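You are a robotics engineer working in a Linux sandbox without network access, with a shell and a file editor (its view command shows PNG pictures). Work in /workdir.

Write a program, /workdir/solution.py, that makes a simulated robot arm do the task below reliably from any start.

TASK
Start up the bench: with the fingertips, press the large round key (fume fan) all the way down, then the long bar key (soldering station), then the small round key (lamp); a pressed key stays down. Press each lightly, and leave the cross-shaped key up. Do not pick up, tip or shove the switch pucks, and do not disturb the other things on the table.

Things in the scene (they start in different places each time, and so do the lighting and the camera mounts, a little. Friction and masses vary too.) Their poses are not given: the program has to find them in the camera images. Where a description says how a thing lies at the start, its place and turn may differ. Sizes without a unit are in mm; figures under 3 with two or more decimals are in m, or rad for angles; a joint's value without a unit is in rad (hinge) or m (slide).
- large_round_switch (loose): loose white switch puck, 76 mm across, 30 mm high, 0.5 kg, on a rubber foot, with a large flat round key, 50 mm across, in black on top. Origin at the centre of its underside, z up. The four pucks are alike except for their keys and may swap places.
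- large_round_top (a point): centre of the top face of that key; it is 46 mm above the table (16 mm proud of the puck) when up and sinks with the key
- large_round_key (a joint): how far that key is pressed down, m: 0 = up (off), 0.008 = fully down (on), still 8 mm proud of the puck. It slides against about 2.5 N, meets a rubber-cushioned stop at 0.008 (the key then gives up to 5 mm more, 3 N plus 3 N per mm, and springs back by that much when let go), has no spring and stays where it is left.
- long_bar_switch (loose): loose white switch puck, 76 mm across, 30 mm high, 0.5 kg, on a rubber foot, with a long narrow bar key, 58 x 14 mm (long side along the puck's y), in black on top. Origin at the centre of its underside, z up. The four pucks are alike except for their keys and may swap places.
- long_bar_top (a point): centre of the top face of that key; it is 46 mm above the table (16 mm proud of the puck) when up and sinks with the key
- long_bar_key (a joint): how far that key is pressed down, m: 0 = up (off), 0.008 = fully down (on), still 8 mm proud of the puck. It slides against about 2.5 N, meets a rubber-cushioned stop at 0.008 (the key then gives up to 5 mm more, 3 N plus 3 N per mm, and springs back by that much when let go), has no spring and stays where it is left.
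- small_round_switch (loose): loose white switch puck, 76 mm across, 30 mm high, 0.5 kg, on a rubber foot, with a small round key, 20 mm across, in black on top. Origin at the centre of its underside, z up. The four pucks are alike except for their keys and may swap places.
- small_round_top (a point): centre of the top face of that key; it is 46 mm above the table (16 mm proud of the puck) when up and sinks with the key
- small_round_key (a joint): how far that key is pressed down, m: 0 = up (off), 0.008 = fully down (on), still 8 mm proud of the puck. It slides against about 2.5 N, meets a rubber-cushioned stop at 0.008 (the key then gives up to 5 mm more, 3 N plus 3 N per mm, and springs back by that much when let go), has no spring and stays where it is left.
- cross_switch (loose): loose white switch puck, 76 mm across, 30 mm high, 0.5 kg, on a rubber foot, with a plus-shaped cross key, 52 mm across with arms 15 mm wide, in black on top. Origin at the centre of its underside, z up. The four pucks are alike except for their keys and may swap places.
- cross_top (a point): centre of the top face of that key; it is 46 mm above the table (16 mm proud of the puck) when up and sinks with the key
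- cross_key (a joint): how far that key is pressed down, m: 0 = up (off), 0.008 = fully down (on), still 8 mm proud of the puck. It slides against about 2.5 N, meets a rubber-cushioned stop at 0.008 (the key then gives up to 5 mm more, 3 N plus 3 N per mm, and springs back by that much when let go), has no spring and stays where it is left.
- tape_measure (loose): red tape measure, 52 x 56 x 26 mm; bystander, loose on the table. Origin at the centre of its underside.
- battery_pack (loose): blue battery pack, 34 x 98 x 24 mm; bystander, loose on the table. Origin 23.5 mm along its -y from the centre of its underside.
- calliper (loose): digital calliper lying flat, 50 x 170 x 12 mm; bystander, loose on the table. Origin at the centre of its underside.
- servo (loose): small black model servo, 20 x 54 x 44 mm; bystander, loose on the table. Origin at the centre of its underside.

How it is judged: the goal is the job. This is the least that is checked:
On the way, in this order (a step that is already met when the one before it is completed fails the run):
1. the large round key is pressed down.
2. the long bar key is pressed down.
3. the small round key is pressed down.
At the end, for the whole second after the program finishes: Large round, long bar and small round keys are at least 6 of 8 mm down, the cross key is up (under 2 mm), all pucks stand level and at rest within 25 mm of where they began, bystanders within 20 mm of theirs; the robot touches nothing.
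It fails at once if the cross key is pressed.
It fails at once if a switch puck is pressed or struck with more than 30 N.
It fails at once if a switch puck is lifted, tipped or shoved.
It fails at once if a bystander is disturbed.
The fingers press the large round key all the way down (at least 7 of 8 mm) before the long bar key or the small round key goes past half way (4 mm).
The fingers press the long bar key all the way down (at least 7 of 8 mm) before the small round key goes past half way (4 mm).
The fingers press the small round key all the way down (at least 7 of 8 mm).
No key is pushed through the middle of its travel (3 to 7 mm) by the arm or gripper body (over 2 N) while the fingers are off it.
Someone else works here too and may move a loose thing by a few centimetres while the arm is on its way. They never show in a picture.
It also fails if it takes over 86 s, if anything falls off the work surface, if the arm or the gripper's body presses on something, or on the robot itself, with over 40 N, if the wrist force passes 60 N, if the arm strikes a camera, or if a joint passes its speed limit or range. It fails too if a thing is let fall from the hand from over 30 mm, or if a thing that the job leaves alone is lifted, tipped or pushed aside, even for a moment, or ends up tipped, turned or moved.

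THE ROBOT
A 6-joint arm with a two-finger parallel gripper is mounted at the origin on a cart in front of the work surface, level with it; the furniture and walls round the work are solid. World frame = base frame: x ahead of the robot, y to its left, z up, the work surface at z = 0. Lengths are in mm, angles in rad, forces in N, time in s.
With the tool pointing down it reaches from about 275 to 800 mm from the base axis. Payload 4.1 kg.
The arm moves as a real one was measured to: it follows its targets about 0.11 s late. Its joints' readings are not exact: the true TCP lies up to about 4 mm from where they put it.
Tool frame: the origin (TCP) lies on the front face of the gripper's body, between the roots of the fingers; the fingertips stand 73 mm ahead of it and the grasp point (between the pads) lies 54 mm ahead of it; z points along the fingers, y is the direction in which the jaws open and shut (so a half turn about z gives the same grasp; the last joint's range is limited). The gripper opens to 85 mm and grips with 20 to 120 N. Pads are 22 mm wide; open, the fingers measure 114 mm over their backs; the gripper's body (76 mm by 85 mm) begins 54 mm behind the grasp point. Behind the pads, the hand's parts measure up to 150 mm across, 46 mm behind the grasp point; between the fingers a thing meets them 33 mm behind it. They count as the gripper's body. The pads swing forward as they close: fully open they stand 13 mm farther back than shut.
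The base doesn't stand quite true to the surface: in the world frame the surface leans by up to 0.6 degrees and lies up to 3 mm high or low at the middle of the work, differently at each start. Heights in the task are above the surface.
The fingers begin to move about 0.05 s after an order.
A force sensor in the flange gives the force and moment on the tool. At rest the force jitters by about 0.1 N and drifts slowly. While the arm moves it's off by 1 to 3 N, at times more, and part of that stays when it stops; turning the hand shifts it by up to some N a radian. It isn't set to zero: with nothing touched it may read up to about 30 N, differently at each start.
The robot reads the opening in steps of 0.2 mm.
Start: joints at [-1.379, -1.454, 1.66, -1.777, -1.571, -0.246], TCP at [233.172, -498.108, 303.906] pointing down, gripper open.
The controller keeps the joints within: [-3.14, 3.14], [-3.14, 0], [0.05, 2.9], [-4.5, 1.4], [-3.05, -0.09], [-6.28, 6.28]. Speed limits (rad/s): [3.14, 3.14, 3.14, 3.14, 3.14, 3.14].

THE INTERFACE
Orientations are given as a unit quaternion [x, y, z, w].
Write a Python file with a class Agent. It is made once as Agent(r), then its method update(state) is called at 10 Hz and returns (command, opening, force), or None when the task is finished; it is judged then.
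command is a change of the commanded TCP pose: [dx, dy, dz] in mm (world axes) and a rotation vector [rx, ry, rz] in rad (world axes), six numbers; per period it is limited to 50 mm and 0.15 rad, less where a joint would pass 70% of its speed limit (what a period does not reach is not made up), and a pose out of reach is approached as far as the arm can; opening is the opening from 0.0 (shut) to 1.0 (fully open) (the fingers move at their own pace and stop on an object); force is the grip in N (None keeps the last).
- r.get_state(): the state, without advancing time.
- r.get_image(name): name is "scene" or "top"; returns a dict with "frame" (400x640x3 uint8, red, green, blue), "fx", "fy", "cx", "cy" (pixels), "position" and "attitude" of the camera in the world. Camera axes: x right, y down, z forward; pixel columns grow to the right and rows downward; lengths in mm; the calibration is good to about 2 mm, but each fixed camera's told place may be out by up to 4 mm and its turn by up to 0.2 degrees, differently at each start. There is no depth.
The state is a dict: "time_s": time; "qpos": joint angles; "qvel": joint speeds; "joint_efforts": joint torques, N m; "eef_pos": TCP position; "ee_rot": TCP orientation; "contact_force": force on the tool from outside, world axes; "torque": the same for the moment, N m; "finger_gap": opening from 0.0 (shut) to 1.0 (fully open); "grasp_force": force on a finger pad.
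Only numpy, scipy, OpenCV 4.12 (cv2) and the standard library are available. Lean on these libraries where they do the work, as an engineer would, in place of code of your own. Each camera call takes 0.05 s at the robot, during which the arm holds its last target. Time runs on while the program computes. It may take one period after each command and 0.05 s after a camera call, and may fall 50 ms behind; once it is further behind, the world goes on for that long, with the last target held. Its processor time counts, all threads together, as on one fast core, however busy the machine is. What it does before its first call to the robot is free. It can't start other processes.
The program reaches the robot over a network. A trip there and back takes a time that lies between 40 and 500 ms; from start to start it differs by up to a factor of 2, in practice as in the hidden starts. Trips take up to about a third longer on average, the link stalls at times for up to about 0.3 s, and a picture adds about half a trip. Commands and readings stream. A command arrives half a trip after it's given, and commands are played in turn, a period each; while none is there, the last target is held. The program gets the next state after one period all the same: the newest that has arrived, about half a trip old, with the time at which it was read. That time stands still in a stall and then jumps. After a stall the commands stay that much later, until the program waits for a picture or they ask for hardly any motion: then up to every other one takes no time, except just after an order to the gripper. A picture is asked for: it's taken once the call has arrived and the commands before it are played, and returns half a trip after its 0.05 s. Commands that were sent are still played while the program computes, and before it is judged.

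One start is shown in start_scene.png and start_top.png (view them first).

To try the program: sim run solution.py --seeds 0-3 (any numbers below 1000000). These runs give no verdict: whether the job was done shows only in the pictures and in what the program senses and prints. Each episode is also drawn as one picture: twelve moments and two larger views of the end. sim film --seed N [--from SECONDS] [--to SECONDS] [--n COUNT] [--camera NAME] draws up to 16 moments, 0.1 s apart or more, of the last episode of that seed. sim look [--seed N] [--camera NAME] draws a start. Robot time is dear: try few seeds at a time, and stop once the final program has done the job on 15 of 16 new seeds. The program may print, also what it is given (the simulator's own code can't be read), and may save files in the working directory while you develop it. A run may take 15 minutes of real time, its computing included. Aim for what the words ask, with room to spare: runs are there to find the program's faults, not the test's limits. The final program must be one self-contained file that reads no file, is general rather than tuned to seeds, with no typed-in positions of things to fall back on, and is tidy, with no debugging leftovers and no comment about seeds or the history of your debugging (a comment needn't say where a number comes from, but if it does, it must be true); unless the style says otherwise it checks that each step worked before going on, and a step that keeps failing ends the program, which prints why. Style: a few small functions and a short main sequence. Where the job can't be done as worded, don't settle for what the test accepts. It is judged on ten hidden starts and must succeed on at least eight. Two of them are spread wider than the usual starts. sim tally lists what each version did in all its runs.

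View /workdir/start_scene.png

View /workdir/start_top.png

```bash
cd /workdir; ls -la; sim --help; sim run --help; sim look --help; nproc
```

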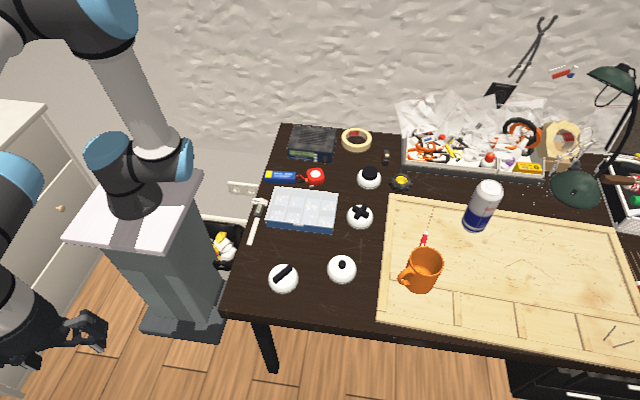

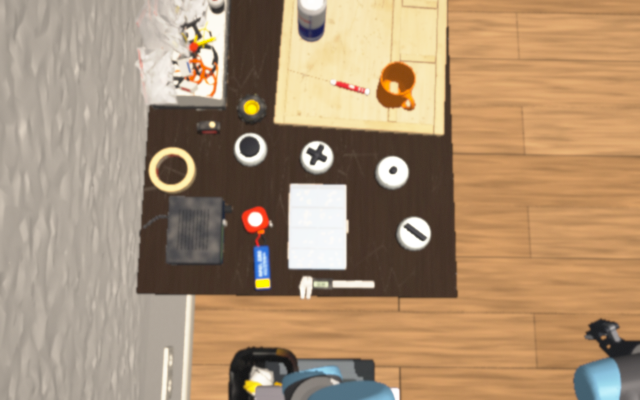

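```text
total 684
drwxr-xr-x  3 agent agent   4096 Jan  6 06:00 .
drwxr-xr-x 23 root  root    4096 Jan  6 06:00 ..
drwxr-xr-x  2 agent agent   4096 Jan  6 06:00 pics
-rw-r--r--  1 agent agent 402450 Jan  1  1970 start_scene.png
-rw-r--r--  1 agent agent 281906 Jan  1  1970 start_top.png
usage: sim [-h] {run,look,film,tally} ...

positional arguments:
  {run,look,film,tally}

options:
  -h, --help            show this help message and exit
usage: sim run [-h] [--seeds SEEDS] [--film] program

positional arguments:
  program

options:
  -h, --help     show this help message and exit
  --seeds SEEDS
  --film
usage: sim look [-h] [--seed SEED] [--camera CAMERA]

options:
  -h, --help       show this help message and exit
  --seed SEED
  --camera CAMERA
4
```

```bash
cd /workdir; for s in 1 2 3 4 5 6; do sim look --seed $s; done; ls pics; python3 -c "import cv2,scipy;print(cv2.__version__,scipy.__version__)"
```

```text
picture: /workdir/pics/look_1.png
picture: /workdir/pics/look_2.png
picture: /workdir/pics/look_3.png
picture: /workdir/pics/look_4.png
picture: /workdir/pics/look_5.png
picture: /workdir/pics/look_6.png
look_1.png
look_2.png
look_3.png
look_4.png
look_5.png
look_6.png
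4.12.0 1.16.1
```

View /workdir/pics/look_1.png

View /workdir/pics/look_2.png

View /workdir/pics/look_3.png

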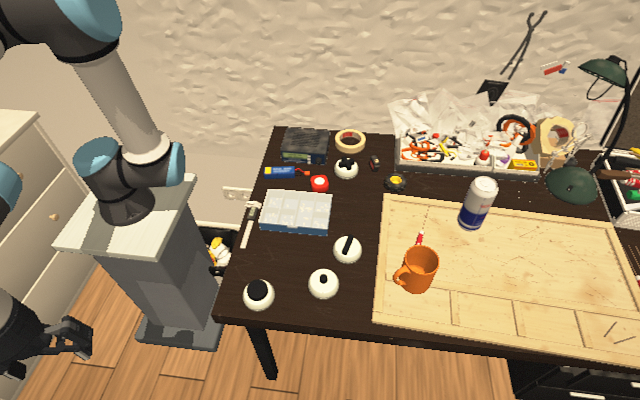

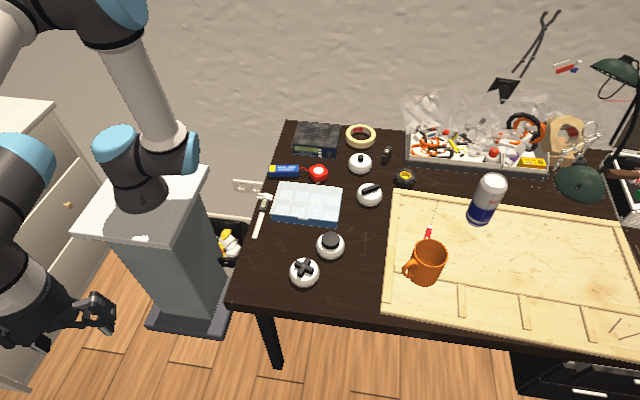

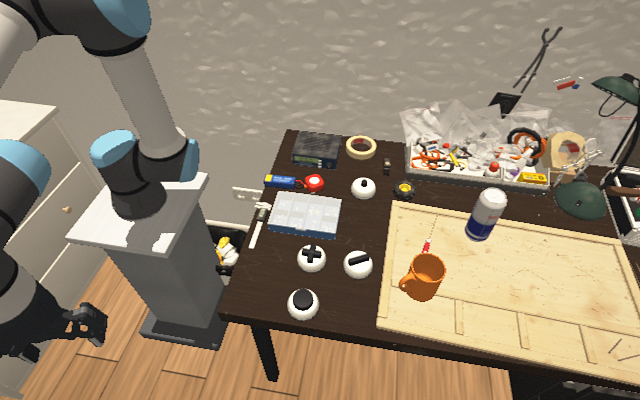

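```bash
cd /workdir; mkdir -p data; cat > grab.py <<'E'
import pickle, os, time
class Agent:
    def __init__(s, r): s.r=r
    def update(s, st):
        d={n:s.r.get_image(n) for n in ("top","scene")}
        d['st']=st
        pickle.dump(d,open('data/g_%d.pkl'%(time.time()*1000),'wb'))
        for n in ("top","scene"): print({k:v for k,v in d[n].items() if k!='frame'})
        print(st, s.r.get_state()['time_s'])
        return None
E
sim run grab.py --seeds 0-7; ls data
```

```text
seed 0: ran (3.05 s)
  peaks (forces smoothed over 0.04 s; joint_speed as a share of its limit): {'wrist_N': 0.02, 'joint_speed': 0.0}
  printed:
    {'fx': 597.1050126625823, 'fy': 597.1050126625823, 'cx': 314.44931220730314, 'cy': 201.7143200526578, 'position': array([ 305.82302029,   46.37403592, 1350.04151015]), 'attitude': array([-0.70226009,  0.70489168, -0.06911595,  0.07198244])}
    {'fx': 363.5948107582629, 'fy': 363.5948107582629, 'cx': 321.98005509721486, 'cy': 199.69644205889296, 'position': array([ 647.40576689, -646.60764793,  825.30749498]), 'attitude': array([ 0.93259532,  0.06130947, -0.03355353, -0.3540922 ])}
    {'time_s': 0.0, 'qpos': array([-1.3791  , -1.4535  ,  1.660008, -1.777296, -1.5708  , -0.246108]), 'qvel': array([ 0.00153196, -0.00066155, -0.00306761, -0.00110223, -0.00236312,
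           -0.00032105]), 'joint_efforts': array([-7.15429240e-02, -2.74056868e+01, -2.27335345e+01, -2.58051945e+00,
           -9.40283816e-03,  1.84636191e-02]), 'eef_pos': array([ 233.17162707, -498.10534439,  303.90185795]), 'ee_rot': array([ 8.43786674e-01, -5.36678721e-01, -4.19631464e-06, -1.76009395e-06]), 'contact_force': array([  4.06147824,   7.07608176, -11.80586423]), 'torque': array([ 0.22468828, -0.02612647,  0.06218363]), 'grasp_force': 0.0, 'finger_gap': 0.9995081967213115} 1.4917
seed 1: ran (3.1 s)
  peaks (forces smoothed over 0.04 s; joint_speed as a share of its limit): {'wrist_N': 0.02, 'joint_speed': 0.0}
  printed:
    {'fx': 597.1050126625823, 'fy': 597.1050126625823, 'cx': 314.44931220730314, 'cy': 201.7143200526578, 'position': array([ 318.97842944,   43.17917105, 1346.23147279]), 'attitude': array([-0.69804866,  0.71115846, -0.06151144,  0.05655129])}
    {'fx': 363.5948107582629, 'fy': 363.5948107582629, 'cx': 321.98005509721486, 'cy': 199.69644205889296, 'position': array([ 669.44790056, -623.74759893,  830.34380988]), 'attitude': array([ 0.93472718,  0.05616014, -0.02558027, -0.34996684])}
    {'time_s': 0.0, 'qpos': array([-1.3791  , -1.4535  ,  1.659996, -1.777296, -1.5708  , -0.246096]), 'qvel': array([-5.77339329e-04,  6.48130126e-04, -2.40213200e-03, -3.65429028e-05,
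            3.06646101e-03,  2.35710498e-03]), 'joint_efforts': array([  0.26620371, -27.63891578, -22.68468947,  -2.56648809,
             0.05643257,   0.04282902]), 'eef_pos': array([ 233.17226992, -498.10865669,  303.907662  ]), 'ee_rot': array([ 8.43783453e-01, -5.36683784e-01, -7.06387366e-08,  2.59638750e-06]), 'contact_force': array([ 0.85204307, -7.26637187, -3.05834635]), 'torque': array([ 0.01896132,  0.00683604, -0.00230671]), 'grasp_force': 0.0, 'finger_gap': 0.9995081967213115} 1.55
seed 2: ran (2.49 s)
  peaks (forces smoothed over 0.04 s; joint_speed as a share of its limit): {'wrist_N': 0.02, 'joint_speed': 0.0}
  printed:
    {'fx': 597.1050126625823, 'fy': 597.1050126625823, 'cx': 314.44931220730314, 'cy': 201.7143200526578, 'position': array([ 289.94638312,   26.36599846, 1369.88548612]), 'attitude': array([-0.6930519 ,  0.71421201, -0.06483004,  0.07333025])}
    {'fx': 363.5948107582629, 'fy': 363.5948107582629, 'cx': 321.98005509721486, 'cy': 199.69644205889296, 'position': array([ 641.7693707 , -649.70356493,  831.82430376]), 'attitude': array([ 0.93411324,  0.07035835, -0.0217103 , -0.34930047])}
    {'time_s': 0.0, 'qpos': array([-1.3791  , -1.4535  ,  1.659996, -1.777296, -1.5708  , -0.246096]), 'qvel': array([-0.00118508, -0.00122457,  0.00136977,  0.00151017,  0.00118757,
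           -0.00214383]), 'joint_efforts': array([-1.46526532e-01, -2.74686746e+01, -2.27402211e+01, -2.58285679e+00,
           -8.82876919e-03, -3.31577346e-02]), 'eef_pos': array([ 233.17226992, -498.10865669,  303.907662  ]), 'ee_rot': array([ 8.43783453e-01, -5.36683784e-01, -7.06387366e-08,  2.59638750e-06]), 'contact_force': array([ -0.3101934 ,  -2.34096629, -10.27000235]), 'torque': array([ 0.07136125, -0.15005335,  0.0327796 ]), 'grasp_force': 0.0, 'finger_gap': 0.9995081967213115} 1.0083
seed 3: ran (2.93 s)
  peaks (forces smoothed over 0.04 s; joint_speed as a share of its limit): {'wrist_N': 0.02, 'joint_speed': 0.0}
  printed:
    {'fx': 597.1050126625823, 'fy': 597.1050126625823, 'cx': 314.44931220730314, 'cy': 201.7143200526578, 'position': array([ 294.30174497,   31.39713079, 1361.41073944]), 'attitude': array([-0.69917621,  0.70845956, -0.06509412,  0.07071371])}
    {'fx': 363.5948107582629, 'fy': 363.5948107582629, 'cx': 321.98005509721486, 'cy': 199.69644205889296, 'position': array([ 643.81271597, -635.10569712,  837.74105048]), 'attitude': array([ 0.93111726,  0.08281841, -0.01705262, -0.354783  ])}
    {'time_s': 0.0, 'qpos': array([-1.3791  , -1.4535  ,  1.659996, -1.777296, -1.5708  , -0.246096]), 'qvel': array([-7.84692763e-04,  1.63538557e-03,  7.11115509e-04,  6.05489830e-04,
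           -1.49798024e-05, -1.57706877e-03]), 'joint_efforts': array([-2.96446149e-01, -2.77523286e+01, -2.27188626e+01, -2.52268191e+00,
            1.17192566e-03, -6.58271426e-03]), 'eef_pos': array([ 233.17226992, -498.10865669,  303.907662  ]), 'ee_rot': array([ 8.43783453e-01, -5.36683784e-01, -7.06387366e-08,  2.59638750e-06]), 'contact_force': array([3.49820824, 0.33693426, 1.01226965]), 'torque': array([-0.00795109, -0.04587413,  0.03205025]), 'grasp_force': 0.0, 'finger_gap': 0.9995081967213115} 1.3333
seed 4: ran (2.62 s)
  peaks (forces smoothed over 0.04 s; joint_speed as a share of its limit): {'wrist_N': 0.02, 'joint_speed': 0.0}
  printed:
    {'fx': 597.1050126625823, 'fy': 597.1050126625823, 'cx': 314.44931220730314, 'cy': 201.7143200526578, 'position': array([ 317.51261617,   43.31018058, 1346.22395436]), 'attitude': array([-0.6773723 ,  0.72909451, -0.07059067,  0.06785954])}
    {'fx': 363.5948107582629, 'fy': 363.5948107582629, 'cx': 321.98005509721486, 'cy': 199.69644205889296, 'position': array([ 663.8597158 , -619.76862773,  854.41269396]), 'attitude': array([ 0.93910696,  0.06880227, -0.02667328, -0.33560827])}
    {'time_s': 0.0, 'qpos': array([-1.3791  , -1.4535  ,  1.659996, -1.777296, -1.5708  , -0.246096]), 'qvel': array([-0.00019294,  0.00072836, -0.0008827 , -0.00149748, -0.00135042,
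            0.00050228]), 'joint_efforts': array([ 2.14519306e-01, -2.77809918e+01, -2.27100187e+01, -2.55314769e+00,
           -3.50917287e-02, -2.51687087e-02]), 'eef_pos': array([ 233.17226992, -498.10865669,  303.907662  ]), 'ee_rot': array([ 8.43783453e-01, -5.36683784e-01, -7.06387366e-08,  2.59638750e-06]), 'contact_force': array([-9.10431335, -1.08076551, -2.5703827 ]), 'torque': array([-0.04623776,  0.25011298,  0.06687662]), 'grasp_force': 0.0, 'finger_gap': 0.9995081967213115} 1.1083
seed 5: ran (2.48 s)
  peaks (forces smoothed over 0.04 s; joint_speed as a share of its limit): {'wrist_N': 0.03, 'joint_speed': 0.0}
  printed:
    {'fx': 597.1050126625823, 'fy': 597.1050126625823, 'cx': 314.44931220730314, 'cy': 201.7143200526578, 'position': array([ 283.66609751,   29.70728263, 1370.42185818]), 'attitude': array([-0.69008559,  0.71634771, -0.06993879,  0.07573909])}
    {'fx': 363.5948107582629, 'fy': 363.5948107582629, 'cx': 321.98005509721486, 'cy': 199.69644205889296, 'position': array([ 653.36214176, -622.69822596,  822.0113541 ]), 'attitude': array([ 0.93219183,  0.04662135, -0.02296464, -0.35821429])}
    {'time_s': 0.0, 'qpos': array([-1.3791  , -1.4535  ,  1.659996, -1.777308, -1.5708  , -0.246108]), 'qvel': array([ 8.81455119e-04,  2.95478813e-03, -1.13263214e-03, -2.59686312e-03,
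            7.59081128e-04,  4.43412107e-05]), 'joint_efforts': array([-1.38848305e-01, -2.75096352e+01, -2.28082108e+01, -2.54653421e+00,
           -5.95844654e-02,  2.14007396e-02]), 'eef_pos': array([ 233.172729  , -498.11102214,  303.90886202]), 'ee_rot': array([ 8.43786674e-01, -5.36678721e-01,  4.05500601e-06,  6.95286810e-06]), 'contact_force': array([ 1.31553246, -8.21238353, -1.71558673]), 'torque': array([-0.57160036, -0.04845837, -0.21240715]), 'grasp_force': 0.0, 'finger_gap': 0.9995081967213115} 1.0083
seed 6: ran (2.46 s)
  peaks (forces smoothed over 0.04 s; joint_speed as a share of its limit): {'wrist_N': 0.01, 'joint_speed': 0.0}
  printed:
    {'fx': 597.1050126625823, 'fy': 597.1050126625823, 'cx': 314.44931220730314, 'cy': 201.7143200526578, 'position': array([ 301.86093206,   19.87571149, 1374.94640517]), 'attitude': array([ 0.7119875 , -0.69619776,  0.06276816, -0.06665306])}
    {'fx': 363.5948107582629, 'fy': 363.5948107582629, 'cx': 321.98005509721486, 'cy': 199.69644205889296, 'position': array([ 670.59977452, -617.29796114,  852.55127256]), 'attitude': array([ 0.93603043,  0.05872088, -0.03215795, -0.34549205])}
    {'time_s': 0.0, 'qpos': array([-1.3791  , -1.4535  ,  1.659996, -1.777296, -1.5708  , -0.246096]), 'qvel': array([-0.00118376,  0.00267901, -0.00029717, -0.00145172, -0.00186614,
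            0.00076255]), 'joint_efforts': array([ 1.55819397e-01, -2.76419493e+01, -2.27233975e+01, -2.51612265e+00,
            5.09853601e-02,  2.05368460e-02]), 'eef_pos': array([ 233.17226992, -498.10865669,  303.907662  ]), 'ee_rot': array([ 8.43783453e-01, -5.36683784e-01, -7.06387366e-08,  2.59638750e-06]), 'contact_force': array([-3.39225195,  9.64820841,  1.01366159]), 'torque': array([ 0.2939117 ,  0.13146821, -0.30600694]), 'grasp_force': 0.0, 'finger_gap': 0.9995081967213115} 0.95
seed 7: ran (2.84 s)
  peaks (forces smoothed over 0.04 s; joint_speed as a share of its limit): {'wrist_N': 0.03, 'joint_speed': 0.0}
  printed:
    {'fx': 597.1050126625823, 'fy': 597.1050126625823, 'cx': 314.44931220730314, 'cy': 201.7143200526578, 'position': array([ 303.37910231,   41.53740337, 1340.86960809]), 'attitude': array([-0.69872616,  0.70924721, -0.07218438,  0.05949425])}
    {'fx': 363.5948107582629, 'fy': 363.5948107582629, 'cx': 321.98005509721486, 'cy': 199.69644205889296, 'position': array([ 630.01069292, -643.67011973,  820.91286504]), 'attitude': array([ 0.93245391,  0.04233717, -0.01841288, -0.35832699])}
    {'time_s': 0.0, 'qpos': array([-1.3791  , -1.4535  ,  1.659996, -1.777308, -1.5708  , -0.246108]), 'qvel': array([-1.19471434e-03,  9.57863545e-05, -3.69502409e-04,  7.91084591e-04,
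            1.78738853e-03, -1.64974780e-03]), 'joint_efforts': array([ -0.25143936, -27.43326346, -22.78301541,  -2.4785053 ,
            -0.048938  ,  -0.06385593]), 'eef_pos': array([ 233.172729  , -498.11102214,  303.90886202]), 'ee_rot': array([ 8.43786674e-01, -5.36678721e-01,  4.05500601e-06,  6.95286810e-06]), 'contact_force': array([ 2.07340208, -6.73263991,  0.65867409]), 'torque': array([-0.15320924, -0.05722714, -0.07505277]), 'grasp_force': 0.0, 'finger_gap': 0.9995081967213115} 1.275
8 run
g_1799215316168.pkl
g_1799215316280.pkl
g_1799215316413.pkl
g_1799215317443.pkl
g_1799215323976.pkl
g_1799215324056.pkl
g_1799215324555.pkl
g_1799215328434.pkl
```

```bash
cd /workdir; cat > rect.py <<'E'
import pickle,glob,cv2,numpy as np
from scipy.spatial.transform import Rotation as R
def proj(im,P):
    c=(P-im['position'])@R.from_quat(im['attitude']).as_matrix()
    return c[...,0]/c[...,2]*im['fx']+im['cx'],c[...,1]/c[...,2]*im['fy']+im['cy']
def rect(im,z):
    X,Y=np.meshgrid(np.arange(800,250,-1.),np.arange(450,-350,-1.),indexing='ij')
    u,v=proj(im,np.dstack([X,Y,X*0+z]))
    return cv2.remap(im['frame'],u.astype('f4'),v.astype('f4'),cv2.INTER_CUBIC)
if __name__=='__main__':
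  D=[pickle.load(open(f,'rb')) for f in sorted(glob.glob('data/g_*'))]
  cv2.imwrite('pics/r.png',np.vstack([np.hstack([rect(d['top'],40),rect(d['scene'],46)]) for d in D[:3]])[...,::-1])
  cv2.imwrite('pics/r2.png',cv2.resize(np.vstack([np.hstack([rect(d['top'],40) for d in D[i:i+3]]) for i in (2,5)])[...,::-1],None,fx=.75,fy=.75))
E
python3 rect.py
```

View /workdir/pics/r.png

View /workdir/pics/r2.png

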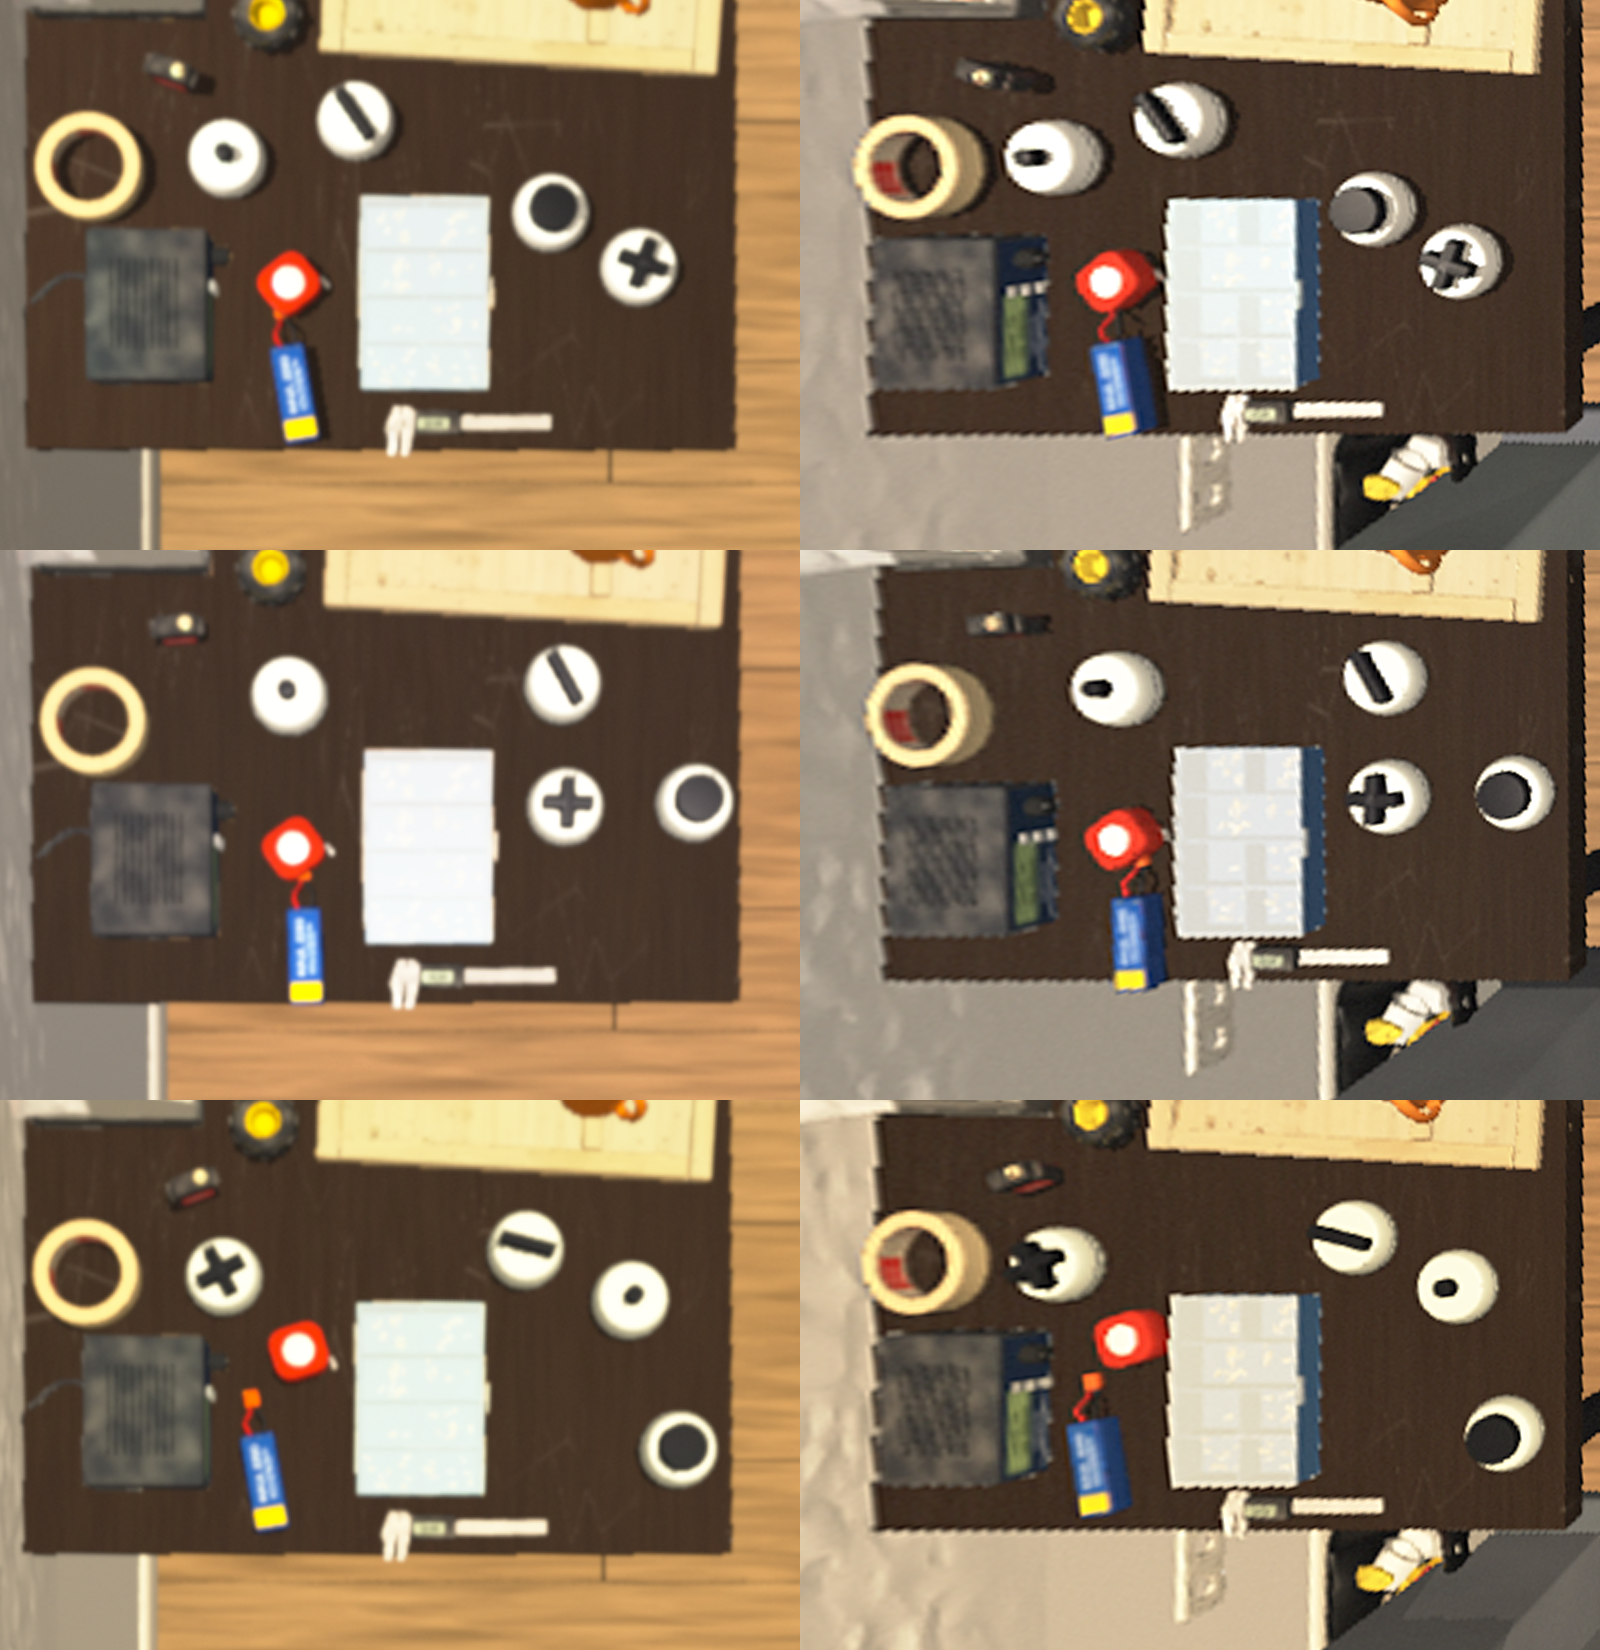

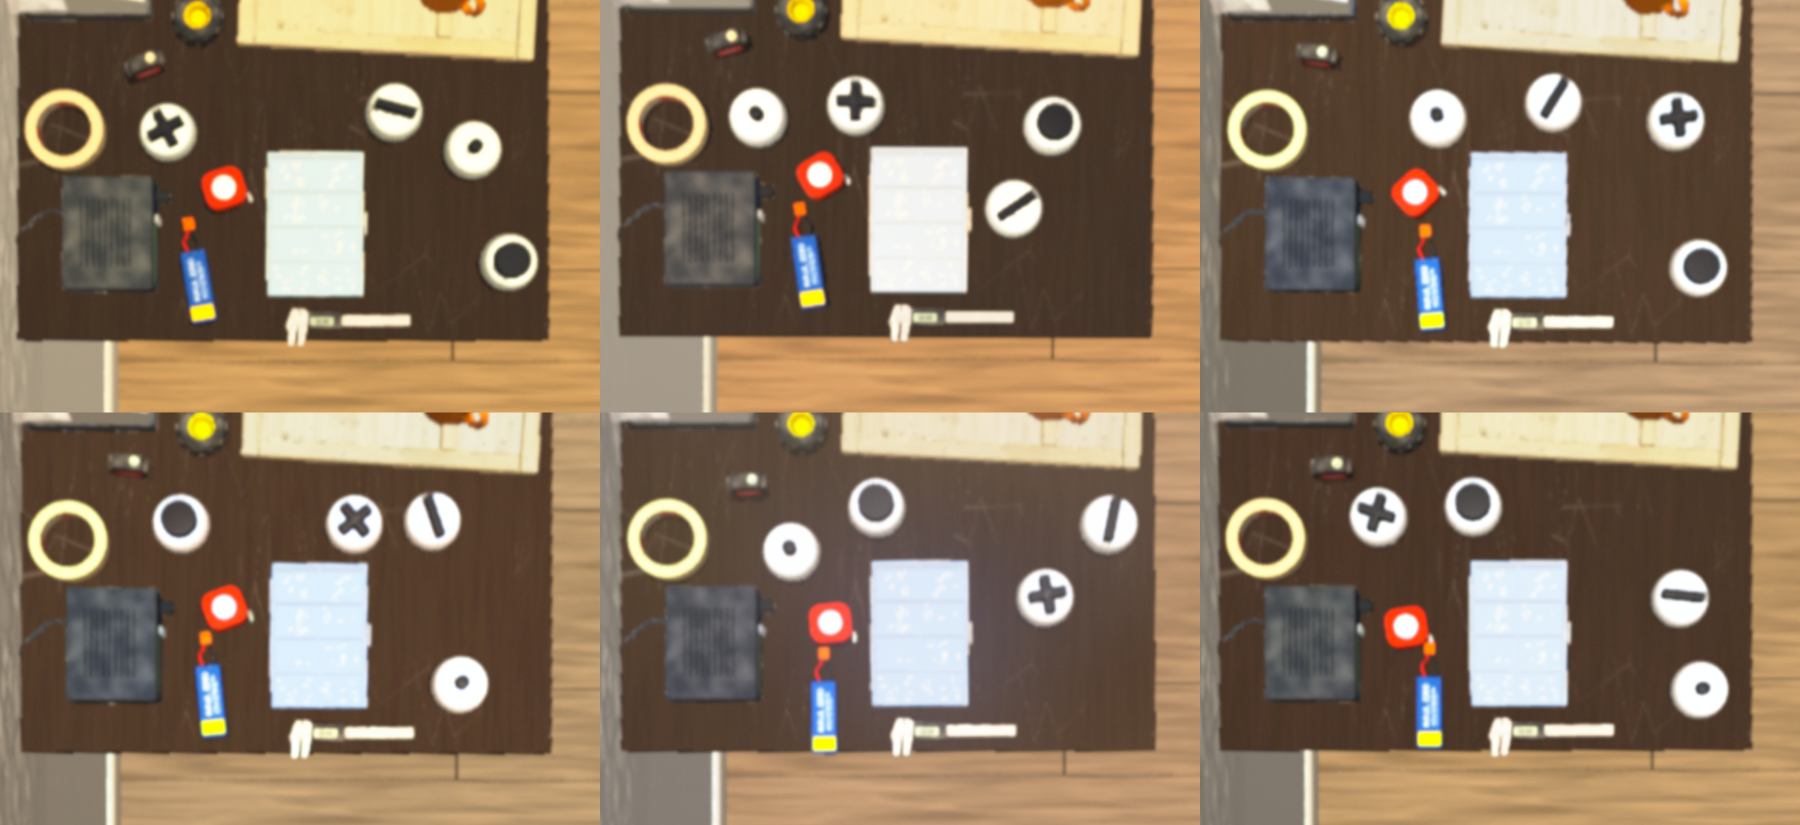

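```bash
cd /workdir; python3 -c "
import pickle,glob,cv2,numpy as np
D=[pickle.load(open(f,'rb')) for f in sorted(glob.glob('data/g_*'))]
cv2.imwrite('pics/z.png',np.hstack([cv2.resize(d['scene']['frame'][120:330,235:400],None,fx=4,fy=4,interpolation=cv2.INTER_CUBIC) for d in (D[0],D[3],D[6])])[...,::-1])"
```

View /workdir/pics/z.png

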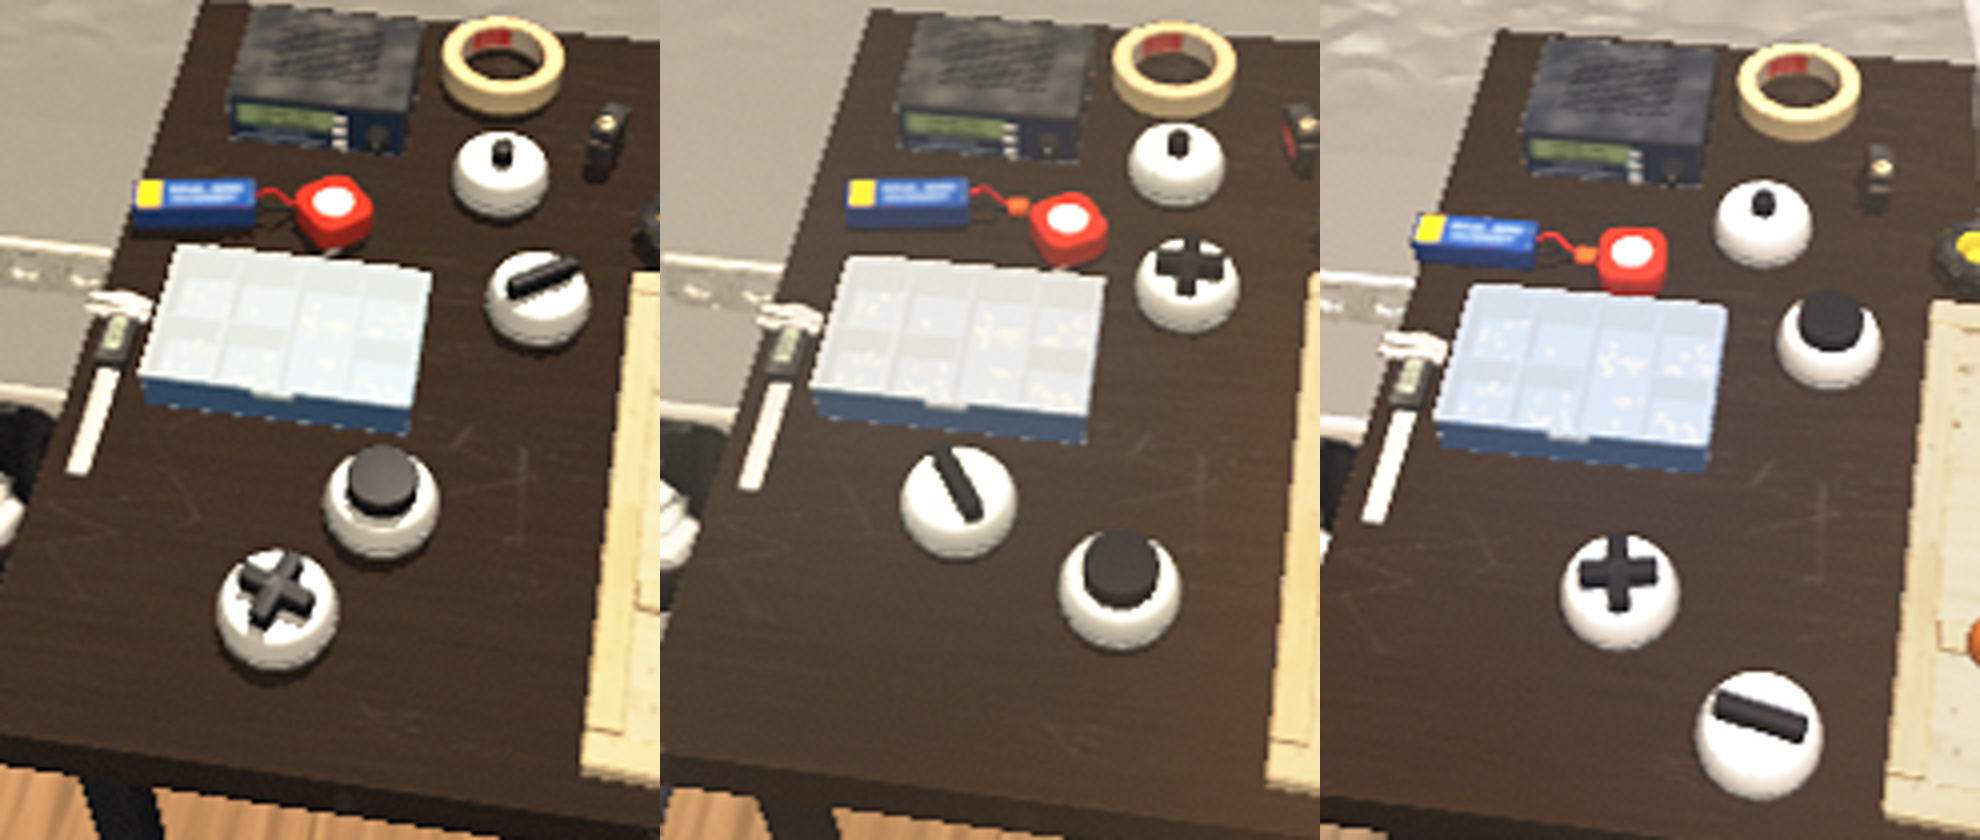

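```bash
cd /workdir; cat > vis.py <<'E'
from collections import namedtuple

import cv2
import numpy as np
from scipy.optimize import linear_sum_assignment
from scipy.spatial.transform import Rotation

cv2.setNumThreads(1)

PUCK_TOP, KEY_UP, KEY_DOWN = 30.0, 46.0, 38.0
PUCK_PROFILE = ((37, 5), (38, 17), (36, 25), (32, 30))  # (radius, height) of the white shell
REACH = (275.0, 800.0)
PATCH = 60          # half size of a drawn puck, mm
MIN_SCORE = 0.75

Sighting = namedtuple("Sighting", "xy yaw score")


def circle(radius):
    angles = np.linspace(0, 2 * np.pi, 36, endpoint=False)
    return radius * np.column_stack([np.cos(angles), np.sin(angles)])


def box(length, width):
    return np.array([[1, 1], [-1, 1], [-1, -1], [1, -1]]) * [length / 2, width / 2]


# Each key as convex outlines, and the turns (degrees) at which it looks different.
KEYS = {
    "large round": ([circle(25)], [0]),
    "long bar": ([box(58, 14)], range(0, 180, 10)),
    "small round": ([circle(10)], [0]),
    "cross": ([box(52, 15), box(15, 52)], range(0, 90, 10)),
}


def plan_view(image, centre, half):
    """Whiteness on the plane of the puck tops, 1 mm a pixel, columns along x and rows along y."""
    to_camera = Rotation.from_quat(image["attitude"]).as_matrix().T
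    corner = np.array([centre[0] - half, centre[1] - half, PUCK_TOP]) - image["position"]
    lens = np.array([[image["fx"], 0, image["cx"]], [0, image["fy"], image["cy"]], [0, 0, 1]])
    homography = lens @ to_camera @ np.column_stack([[1, 0, 0], [0, 1, 0], corner])
    whiteness = image["frame"].min(axis=2).astype(np.float32)
    return cv2.warpPerspective(whiteness, homography, (2 * half + 1,) * 2,
                               flags=cv2.INTER_LINEAR | cv2.WARP_INVERSE_MAP)


def slant(image, xy):
    """How far a point seems to shift in the plan view per mm that it lies higher."""
    return (xy - image["position"][:2]) / (image["position"][2] - PUCK_TOP)


def draw_puck(key, yaw, key_height, shift):
    """The plan view expected of a puck, and a mask of the puck with a narrow rim of table."""
    fine = 3
    size = 2 * PATCH + 1
    canvas = np.zeros((size * fine,) * 2, np.uint8)

    def fill(slices, shade):
        points = np.vstack([outline + (z - PUCK_TOP) * shift for outline, z in slices])
        pixels = np.round((points + PATCH) * fine + fine // 2).astype(np.int32)
        cv2.fillConvexPoly(canvas, cv2.convexHull(pixels), shade)

    fill([(circle(radius), z) for radius, z in PUCK_PROFILE], 255)
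    shell = cv2.resize(canvas, (size, size), interpolation=cv2.INTER_AREA)
    mask = cv2.dilate(shell, cv2.getStructuringElement(cv2.MORPH_ELLIPSE, (13, 13))) > 127
    turn = Rotation.from_euler("z", yaw, degrees=True).as_matrix()[:2, :2]
    for outline in KEYS[key][0]:
        fill([(outline @ turn.T, z) for z in (PUCK_TOP, key_height)], 0)
    drawing = cv2.resize(canvas, (size, size), interpolation=cv2.INTER_AREA)
    return cv2.GaussianBlur(drawing.astype(np.float32), (0, 0), 1.8), mask.astype(np.float32)


def match_puck(image, key, near, radius, key_height=KEY_UP, yaws=None):
    """The best fit of the puck with this key within `radius` mm of `near`."""
    view = plan_view(image, near, PATCH + radius)
    best = Sighting(near, 0, -1.0)
    for yaw in yaws or KEYS[key][1]:
        drawing, mask = draw_puck(key, yaw, key_height, slant(image, near))
        scores = cv2.matchTemplate(view, drawing, cv2.TM_CCOEFF_NORMED, mask=mask)
        _, score, _, cell = cv2.minMaxLoc(np.nan_to_num(scores, posinf=0, neginf=0))
        if score > best.score:
            best = Sighting(near + cell - radius, yaw, score)
    return best


def puck_candidates(image, count=8):
    """Places within reach that look most like a white rim of puck size on a darker ground."""
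    half = int(REACH[1])
    view = cv2.resize(plan_view(image, (0, 0), half), (half, half), interpolation=cv2.INTER_AREA)
    distance = np.hypot(*np.mgrid[-24:25, -24:25]) * 2
    rim, ground = (distance > 27) & (distance < 36), (distance > 41) & (distance < 48)
    contrast = cv2.filter2D(view, -1, rim / rim.sum() - ground / ground.sum())
    rows, columns = np.nonzero(contrast == cv2.dilate(contrast, np.ones((25, 25))))
    places = np.column_stack([columns, rows]) * 2.0 - half
    keep = (places[:, 0] > 0) & (np.hypot(*places.T) > REACH[0]) & (np.hypot(*places.T) < REACH[1])
    return places[keep][np.argsort(-contrast[rows, columns][keep])[:count]]


def find_pucks(image):
    """A sighting for each key; no two keys are given the same puck."""
    fits = [[match_puck(image, key, place, 8) for place in puck_candidates_] for puck_candidates_ in [puck_candidates(image)] for key in KEYS]
    _, chosen = linear_sum_assignment([[-fit.score for fit in row] for row in fits])
    return {key: row[i] for key, row, i in zip(KEYS, fits, chosen)}, fits
E
cat > t1.py <<'E'
from vis import *
import pickle,glob,time
np.set_printoptions(precision=2,suppress=True,linewidth=150)
for f in sorted(glob.glob('data/g_*')):
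    d=pickle.load(open(f,'rb'));t=time.time()
    p,fits=find_pucks(d['top']);print(f,time.time()-t)
    for (k,s),row in zip(p.items(),fits):
        t=time.time();c=match_puck(d['scene'],k,s.xy,70);t=time.time()-t
        hs=[match_puck(d['scene'],k,c.xy,4,h,[c.yaw]).score for h in (34,38,42,46,50)]
        print(' %-12s'%k,s.xy,s.yaw,np.sort([x.score for x in row])[::-1][:3],'| scene',c.xy-s.xy,c.yaw,'%.2f %.2fs'%(c.score,t),np.round(np.array(hs)*100,1))
E
python3 t1.py
```

```text
data/g_1799215316168.pkl 5.0266335010528564
 large round  [ 594. -103.] 0 [0.89 0.69 0.39] | scene [-5.  2.] 0 0.77 0.05s [77.4 77.8 77.5 77.  76.6]
 long bar     [689.  97.] 30 [0.9  0.77 0.71] | scene [-6.  2.] 40 0.82 0.75s [85.2 85.7 84.7 81.6 77. ]
 small round  [650. 228.] 0 [0.89 0.79 0.76] | scene [-7.  4.] 0 0.79 0.05s [83.3 83.7 82.4 79.5 76.4]
 cross        [ 538. -193.] 70 [0.9  0.79 0.6 ] | scene [-4.  1.] 70 0.77 0.35s [83.6 82.8 80.6 77.3 73.5]
data/g_1799215316280.pkl 5.287773370742798
 large round  [ 553. -250.] 0 [0.86 0.62 0.4 ] | scene [1. 2.] 0 0.87 0.06s [86.  86.8 87.2 86.8 86.1]
 long bar     [ 674. -115.] 30 [0.9  0.79 0.72] | scene [0. 1.] 30 0.87 0.72s [89.3 90.8 90.2 87.4 83.7]
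 small round  [663. 164.] 0 [0.92 0.83 0.8 ] | scene [-1.  0.] 0 0.84 0.05s [86.8 87.5 86.6 83.9 80.8]
 cross        [ 549. -118.] 0 [0.86 0.79 0.62] | scene [1. 0.] 0 0.86 0.34s [87.7 89.2 88.1 85.7 81.9]
data/g_1799215316413.pkl 5.2097413539886475
 large round  [ 454. -234.] 0 [0.88 0.61 0.35] | scene [ 4. -4.] 0 0.93 0.05s [89.4 91.8 93.5 93.7 93.4]
 long bar     [657. -78.] 80 [0.88 0.76 0.7 ] | scene [ 6. -4.] 80 0.91 0.73s [91.6 91.5 91.4 91.2 90.9]
 small round  [ 607. -185.] 0 [0.9  0.76 0.75] | scene [ 5. -5.] 0 0.92 0.05s [92.5 93.1 92.9 92.1 90.5]
 cross        [630. 231.] 30 [0.88 0.77 0.62] | scene [ 5. -4.] 30 0.90 0.38s [87.9 90.8 91.4 90.  88.6]
data/g_1799215317443.pkl 4.983612775802612
 large round  [ 639. -157.] 0 [0.93 0.68 0.46] | scene [-5.  6.] 0 0.91 0.05s [87.7 90.1 91.1 90.6 90. ]
 long bar     [ 527. -105.] 120 [0.93 0.78 0.74] | scene [-7.  7.] 120 0.90 0.74s [90.9 90.9 90.4 89.7 88.8]
 small round  [651. 244.] 0 [0.93 0.82 0.76] | scene [-6. 11.] 0 0.84 0.05s [85.6 87.  86.7 83.9 81.5]
 cross        [667. 111.] 0 [0.91 0.81 0.67] | scene [-6.  9.] 0 0.86 0.39s [85.  88.1 88.7 85.6 81.6]
data/g_1799215323976.pkl 5.284964323043823
 large round  [ 446. -219.] 0 [0.91 0.67 0.44] | scene [-1.  2.] 0 0.92 0.05s [89.  91.1 92.4 92.4 92. ]
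 long bar     [671. -22.] 150 [0.93 0.77 0.74] | scene [-1.  3.] 150 0.89 0.73s [90.1 92.  91.1 88.  83.8]
 small round  [649. 135.] 0 [0.94 0.82 0.79] | scene [-1.  4.] 0 0.87 0.05s [89.  89.8 88.9 86.6 83.7]
 cross        [ 645. -189.] 10 [0.88 0.81 0.66] | scene [1. 2.] 10 0.88 0.37s [90.1 91.3 90.6 88.4 85.8]
data/g_1799215324056.pkl 5.396752119064331
 large round  [660. 213.] 0 [0.89 0.67 0.44] | scene [1. 3.] 0 0.92 0.06s [90.4 92.1 92.2 92.2 92.2]
 long bar     [ 664. -129.] 20 [0.91 0.78 0.74] | scene [ 3. -2.] 20 0.89 0.76s [92.  93.2 92.5 89.  84.7]
 small round  [ 441. -167.] 0 [0.94 0.8  0.8 ] | scene [ 3. -2.] 0 0.90 0.05s [92.5 92.6 91.8 90.2 88.2]
 cross        [659. -23.] 40 [0.89 0.82 0.65] | scene [3. 0.] 40 0.89 0.38s [90.6 92.4 91.3 88.6 85.9]
data/g_1799215324555.pkl 5.197429895401001
 large round  [681.  83.] 0 [0.9  0.69 0.41] | scene [-1.  6.] 0 0.94 0.06s [90.3 93.  93.5 93.6 93.6]
 long bar     [ 660. -234.] 170 [0.92 0.78 0.74] | scene [-3.  5.] 170 0.92 0.78s [93.2 94.  93.5 91.4 87.6]
 small round  [622. 199.] 0 [0.94 0.8  0.78] | scene [-2.  6.] 0 0.89 0.06s [91.  92.  91.4 88.8 85.9]
 cross        [ 559. -147.] 10 [0.9  0.8  0.61] | scene [-2.  5.] 10 0.91 0.37s [92.2 93.9 93.2 90.9 87.5]
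data/g_1799215328434.pkl 5.149996757507324
 large round  [683.  87.] 0 [0.9  0.68 0.46] | scene [-4.  4.] 0 0.92 0.05s [89.  91.3 91.6 91.7 91.7]
 long bar     [ 557. -195.] 90 [0.9  0.78 0.74] | scene [-3.  2.] 90 0.90 0.57s [90.9 90.7 90.6 90.1 89.7]
 small round  [ 433. -221.] 0 [0.94 0.82 0.8 ] | scene [-3.  1.] 0 0.90 0.05s [92.3 92.5 91.8 90.1 88.2]
 cross        [669. 216.] 70 [0.88 0.82 0.66] | scene [-4.  5.] 70 0.87 0.37s [86.8 89.  88.9 86.5 84.8]
```

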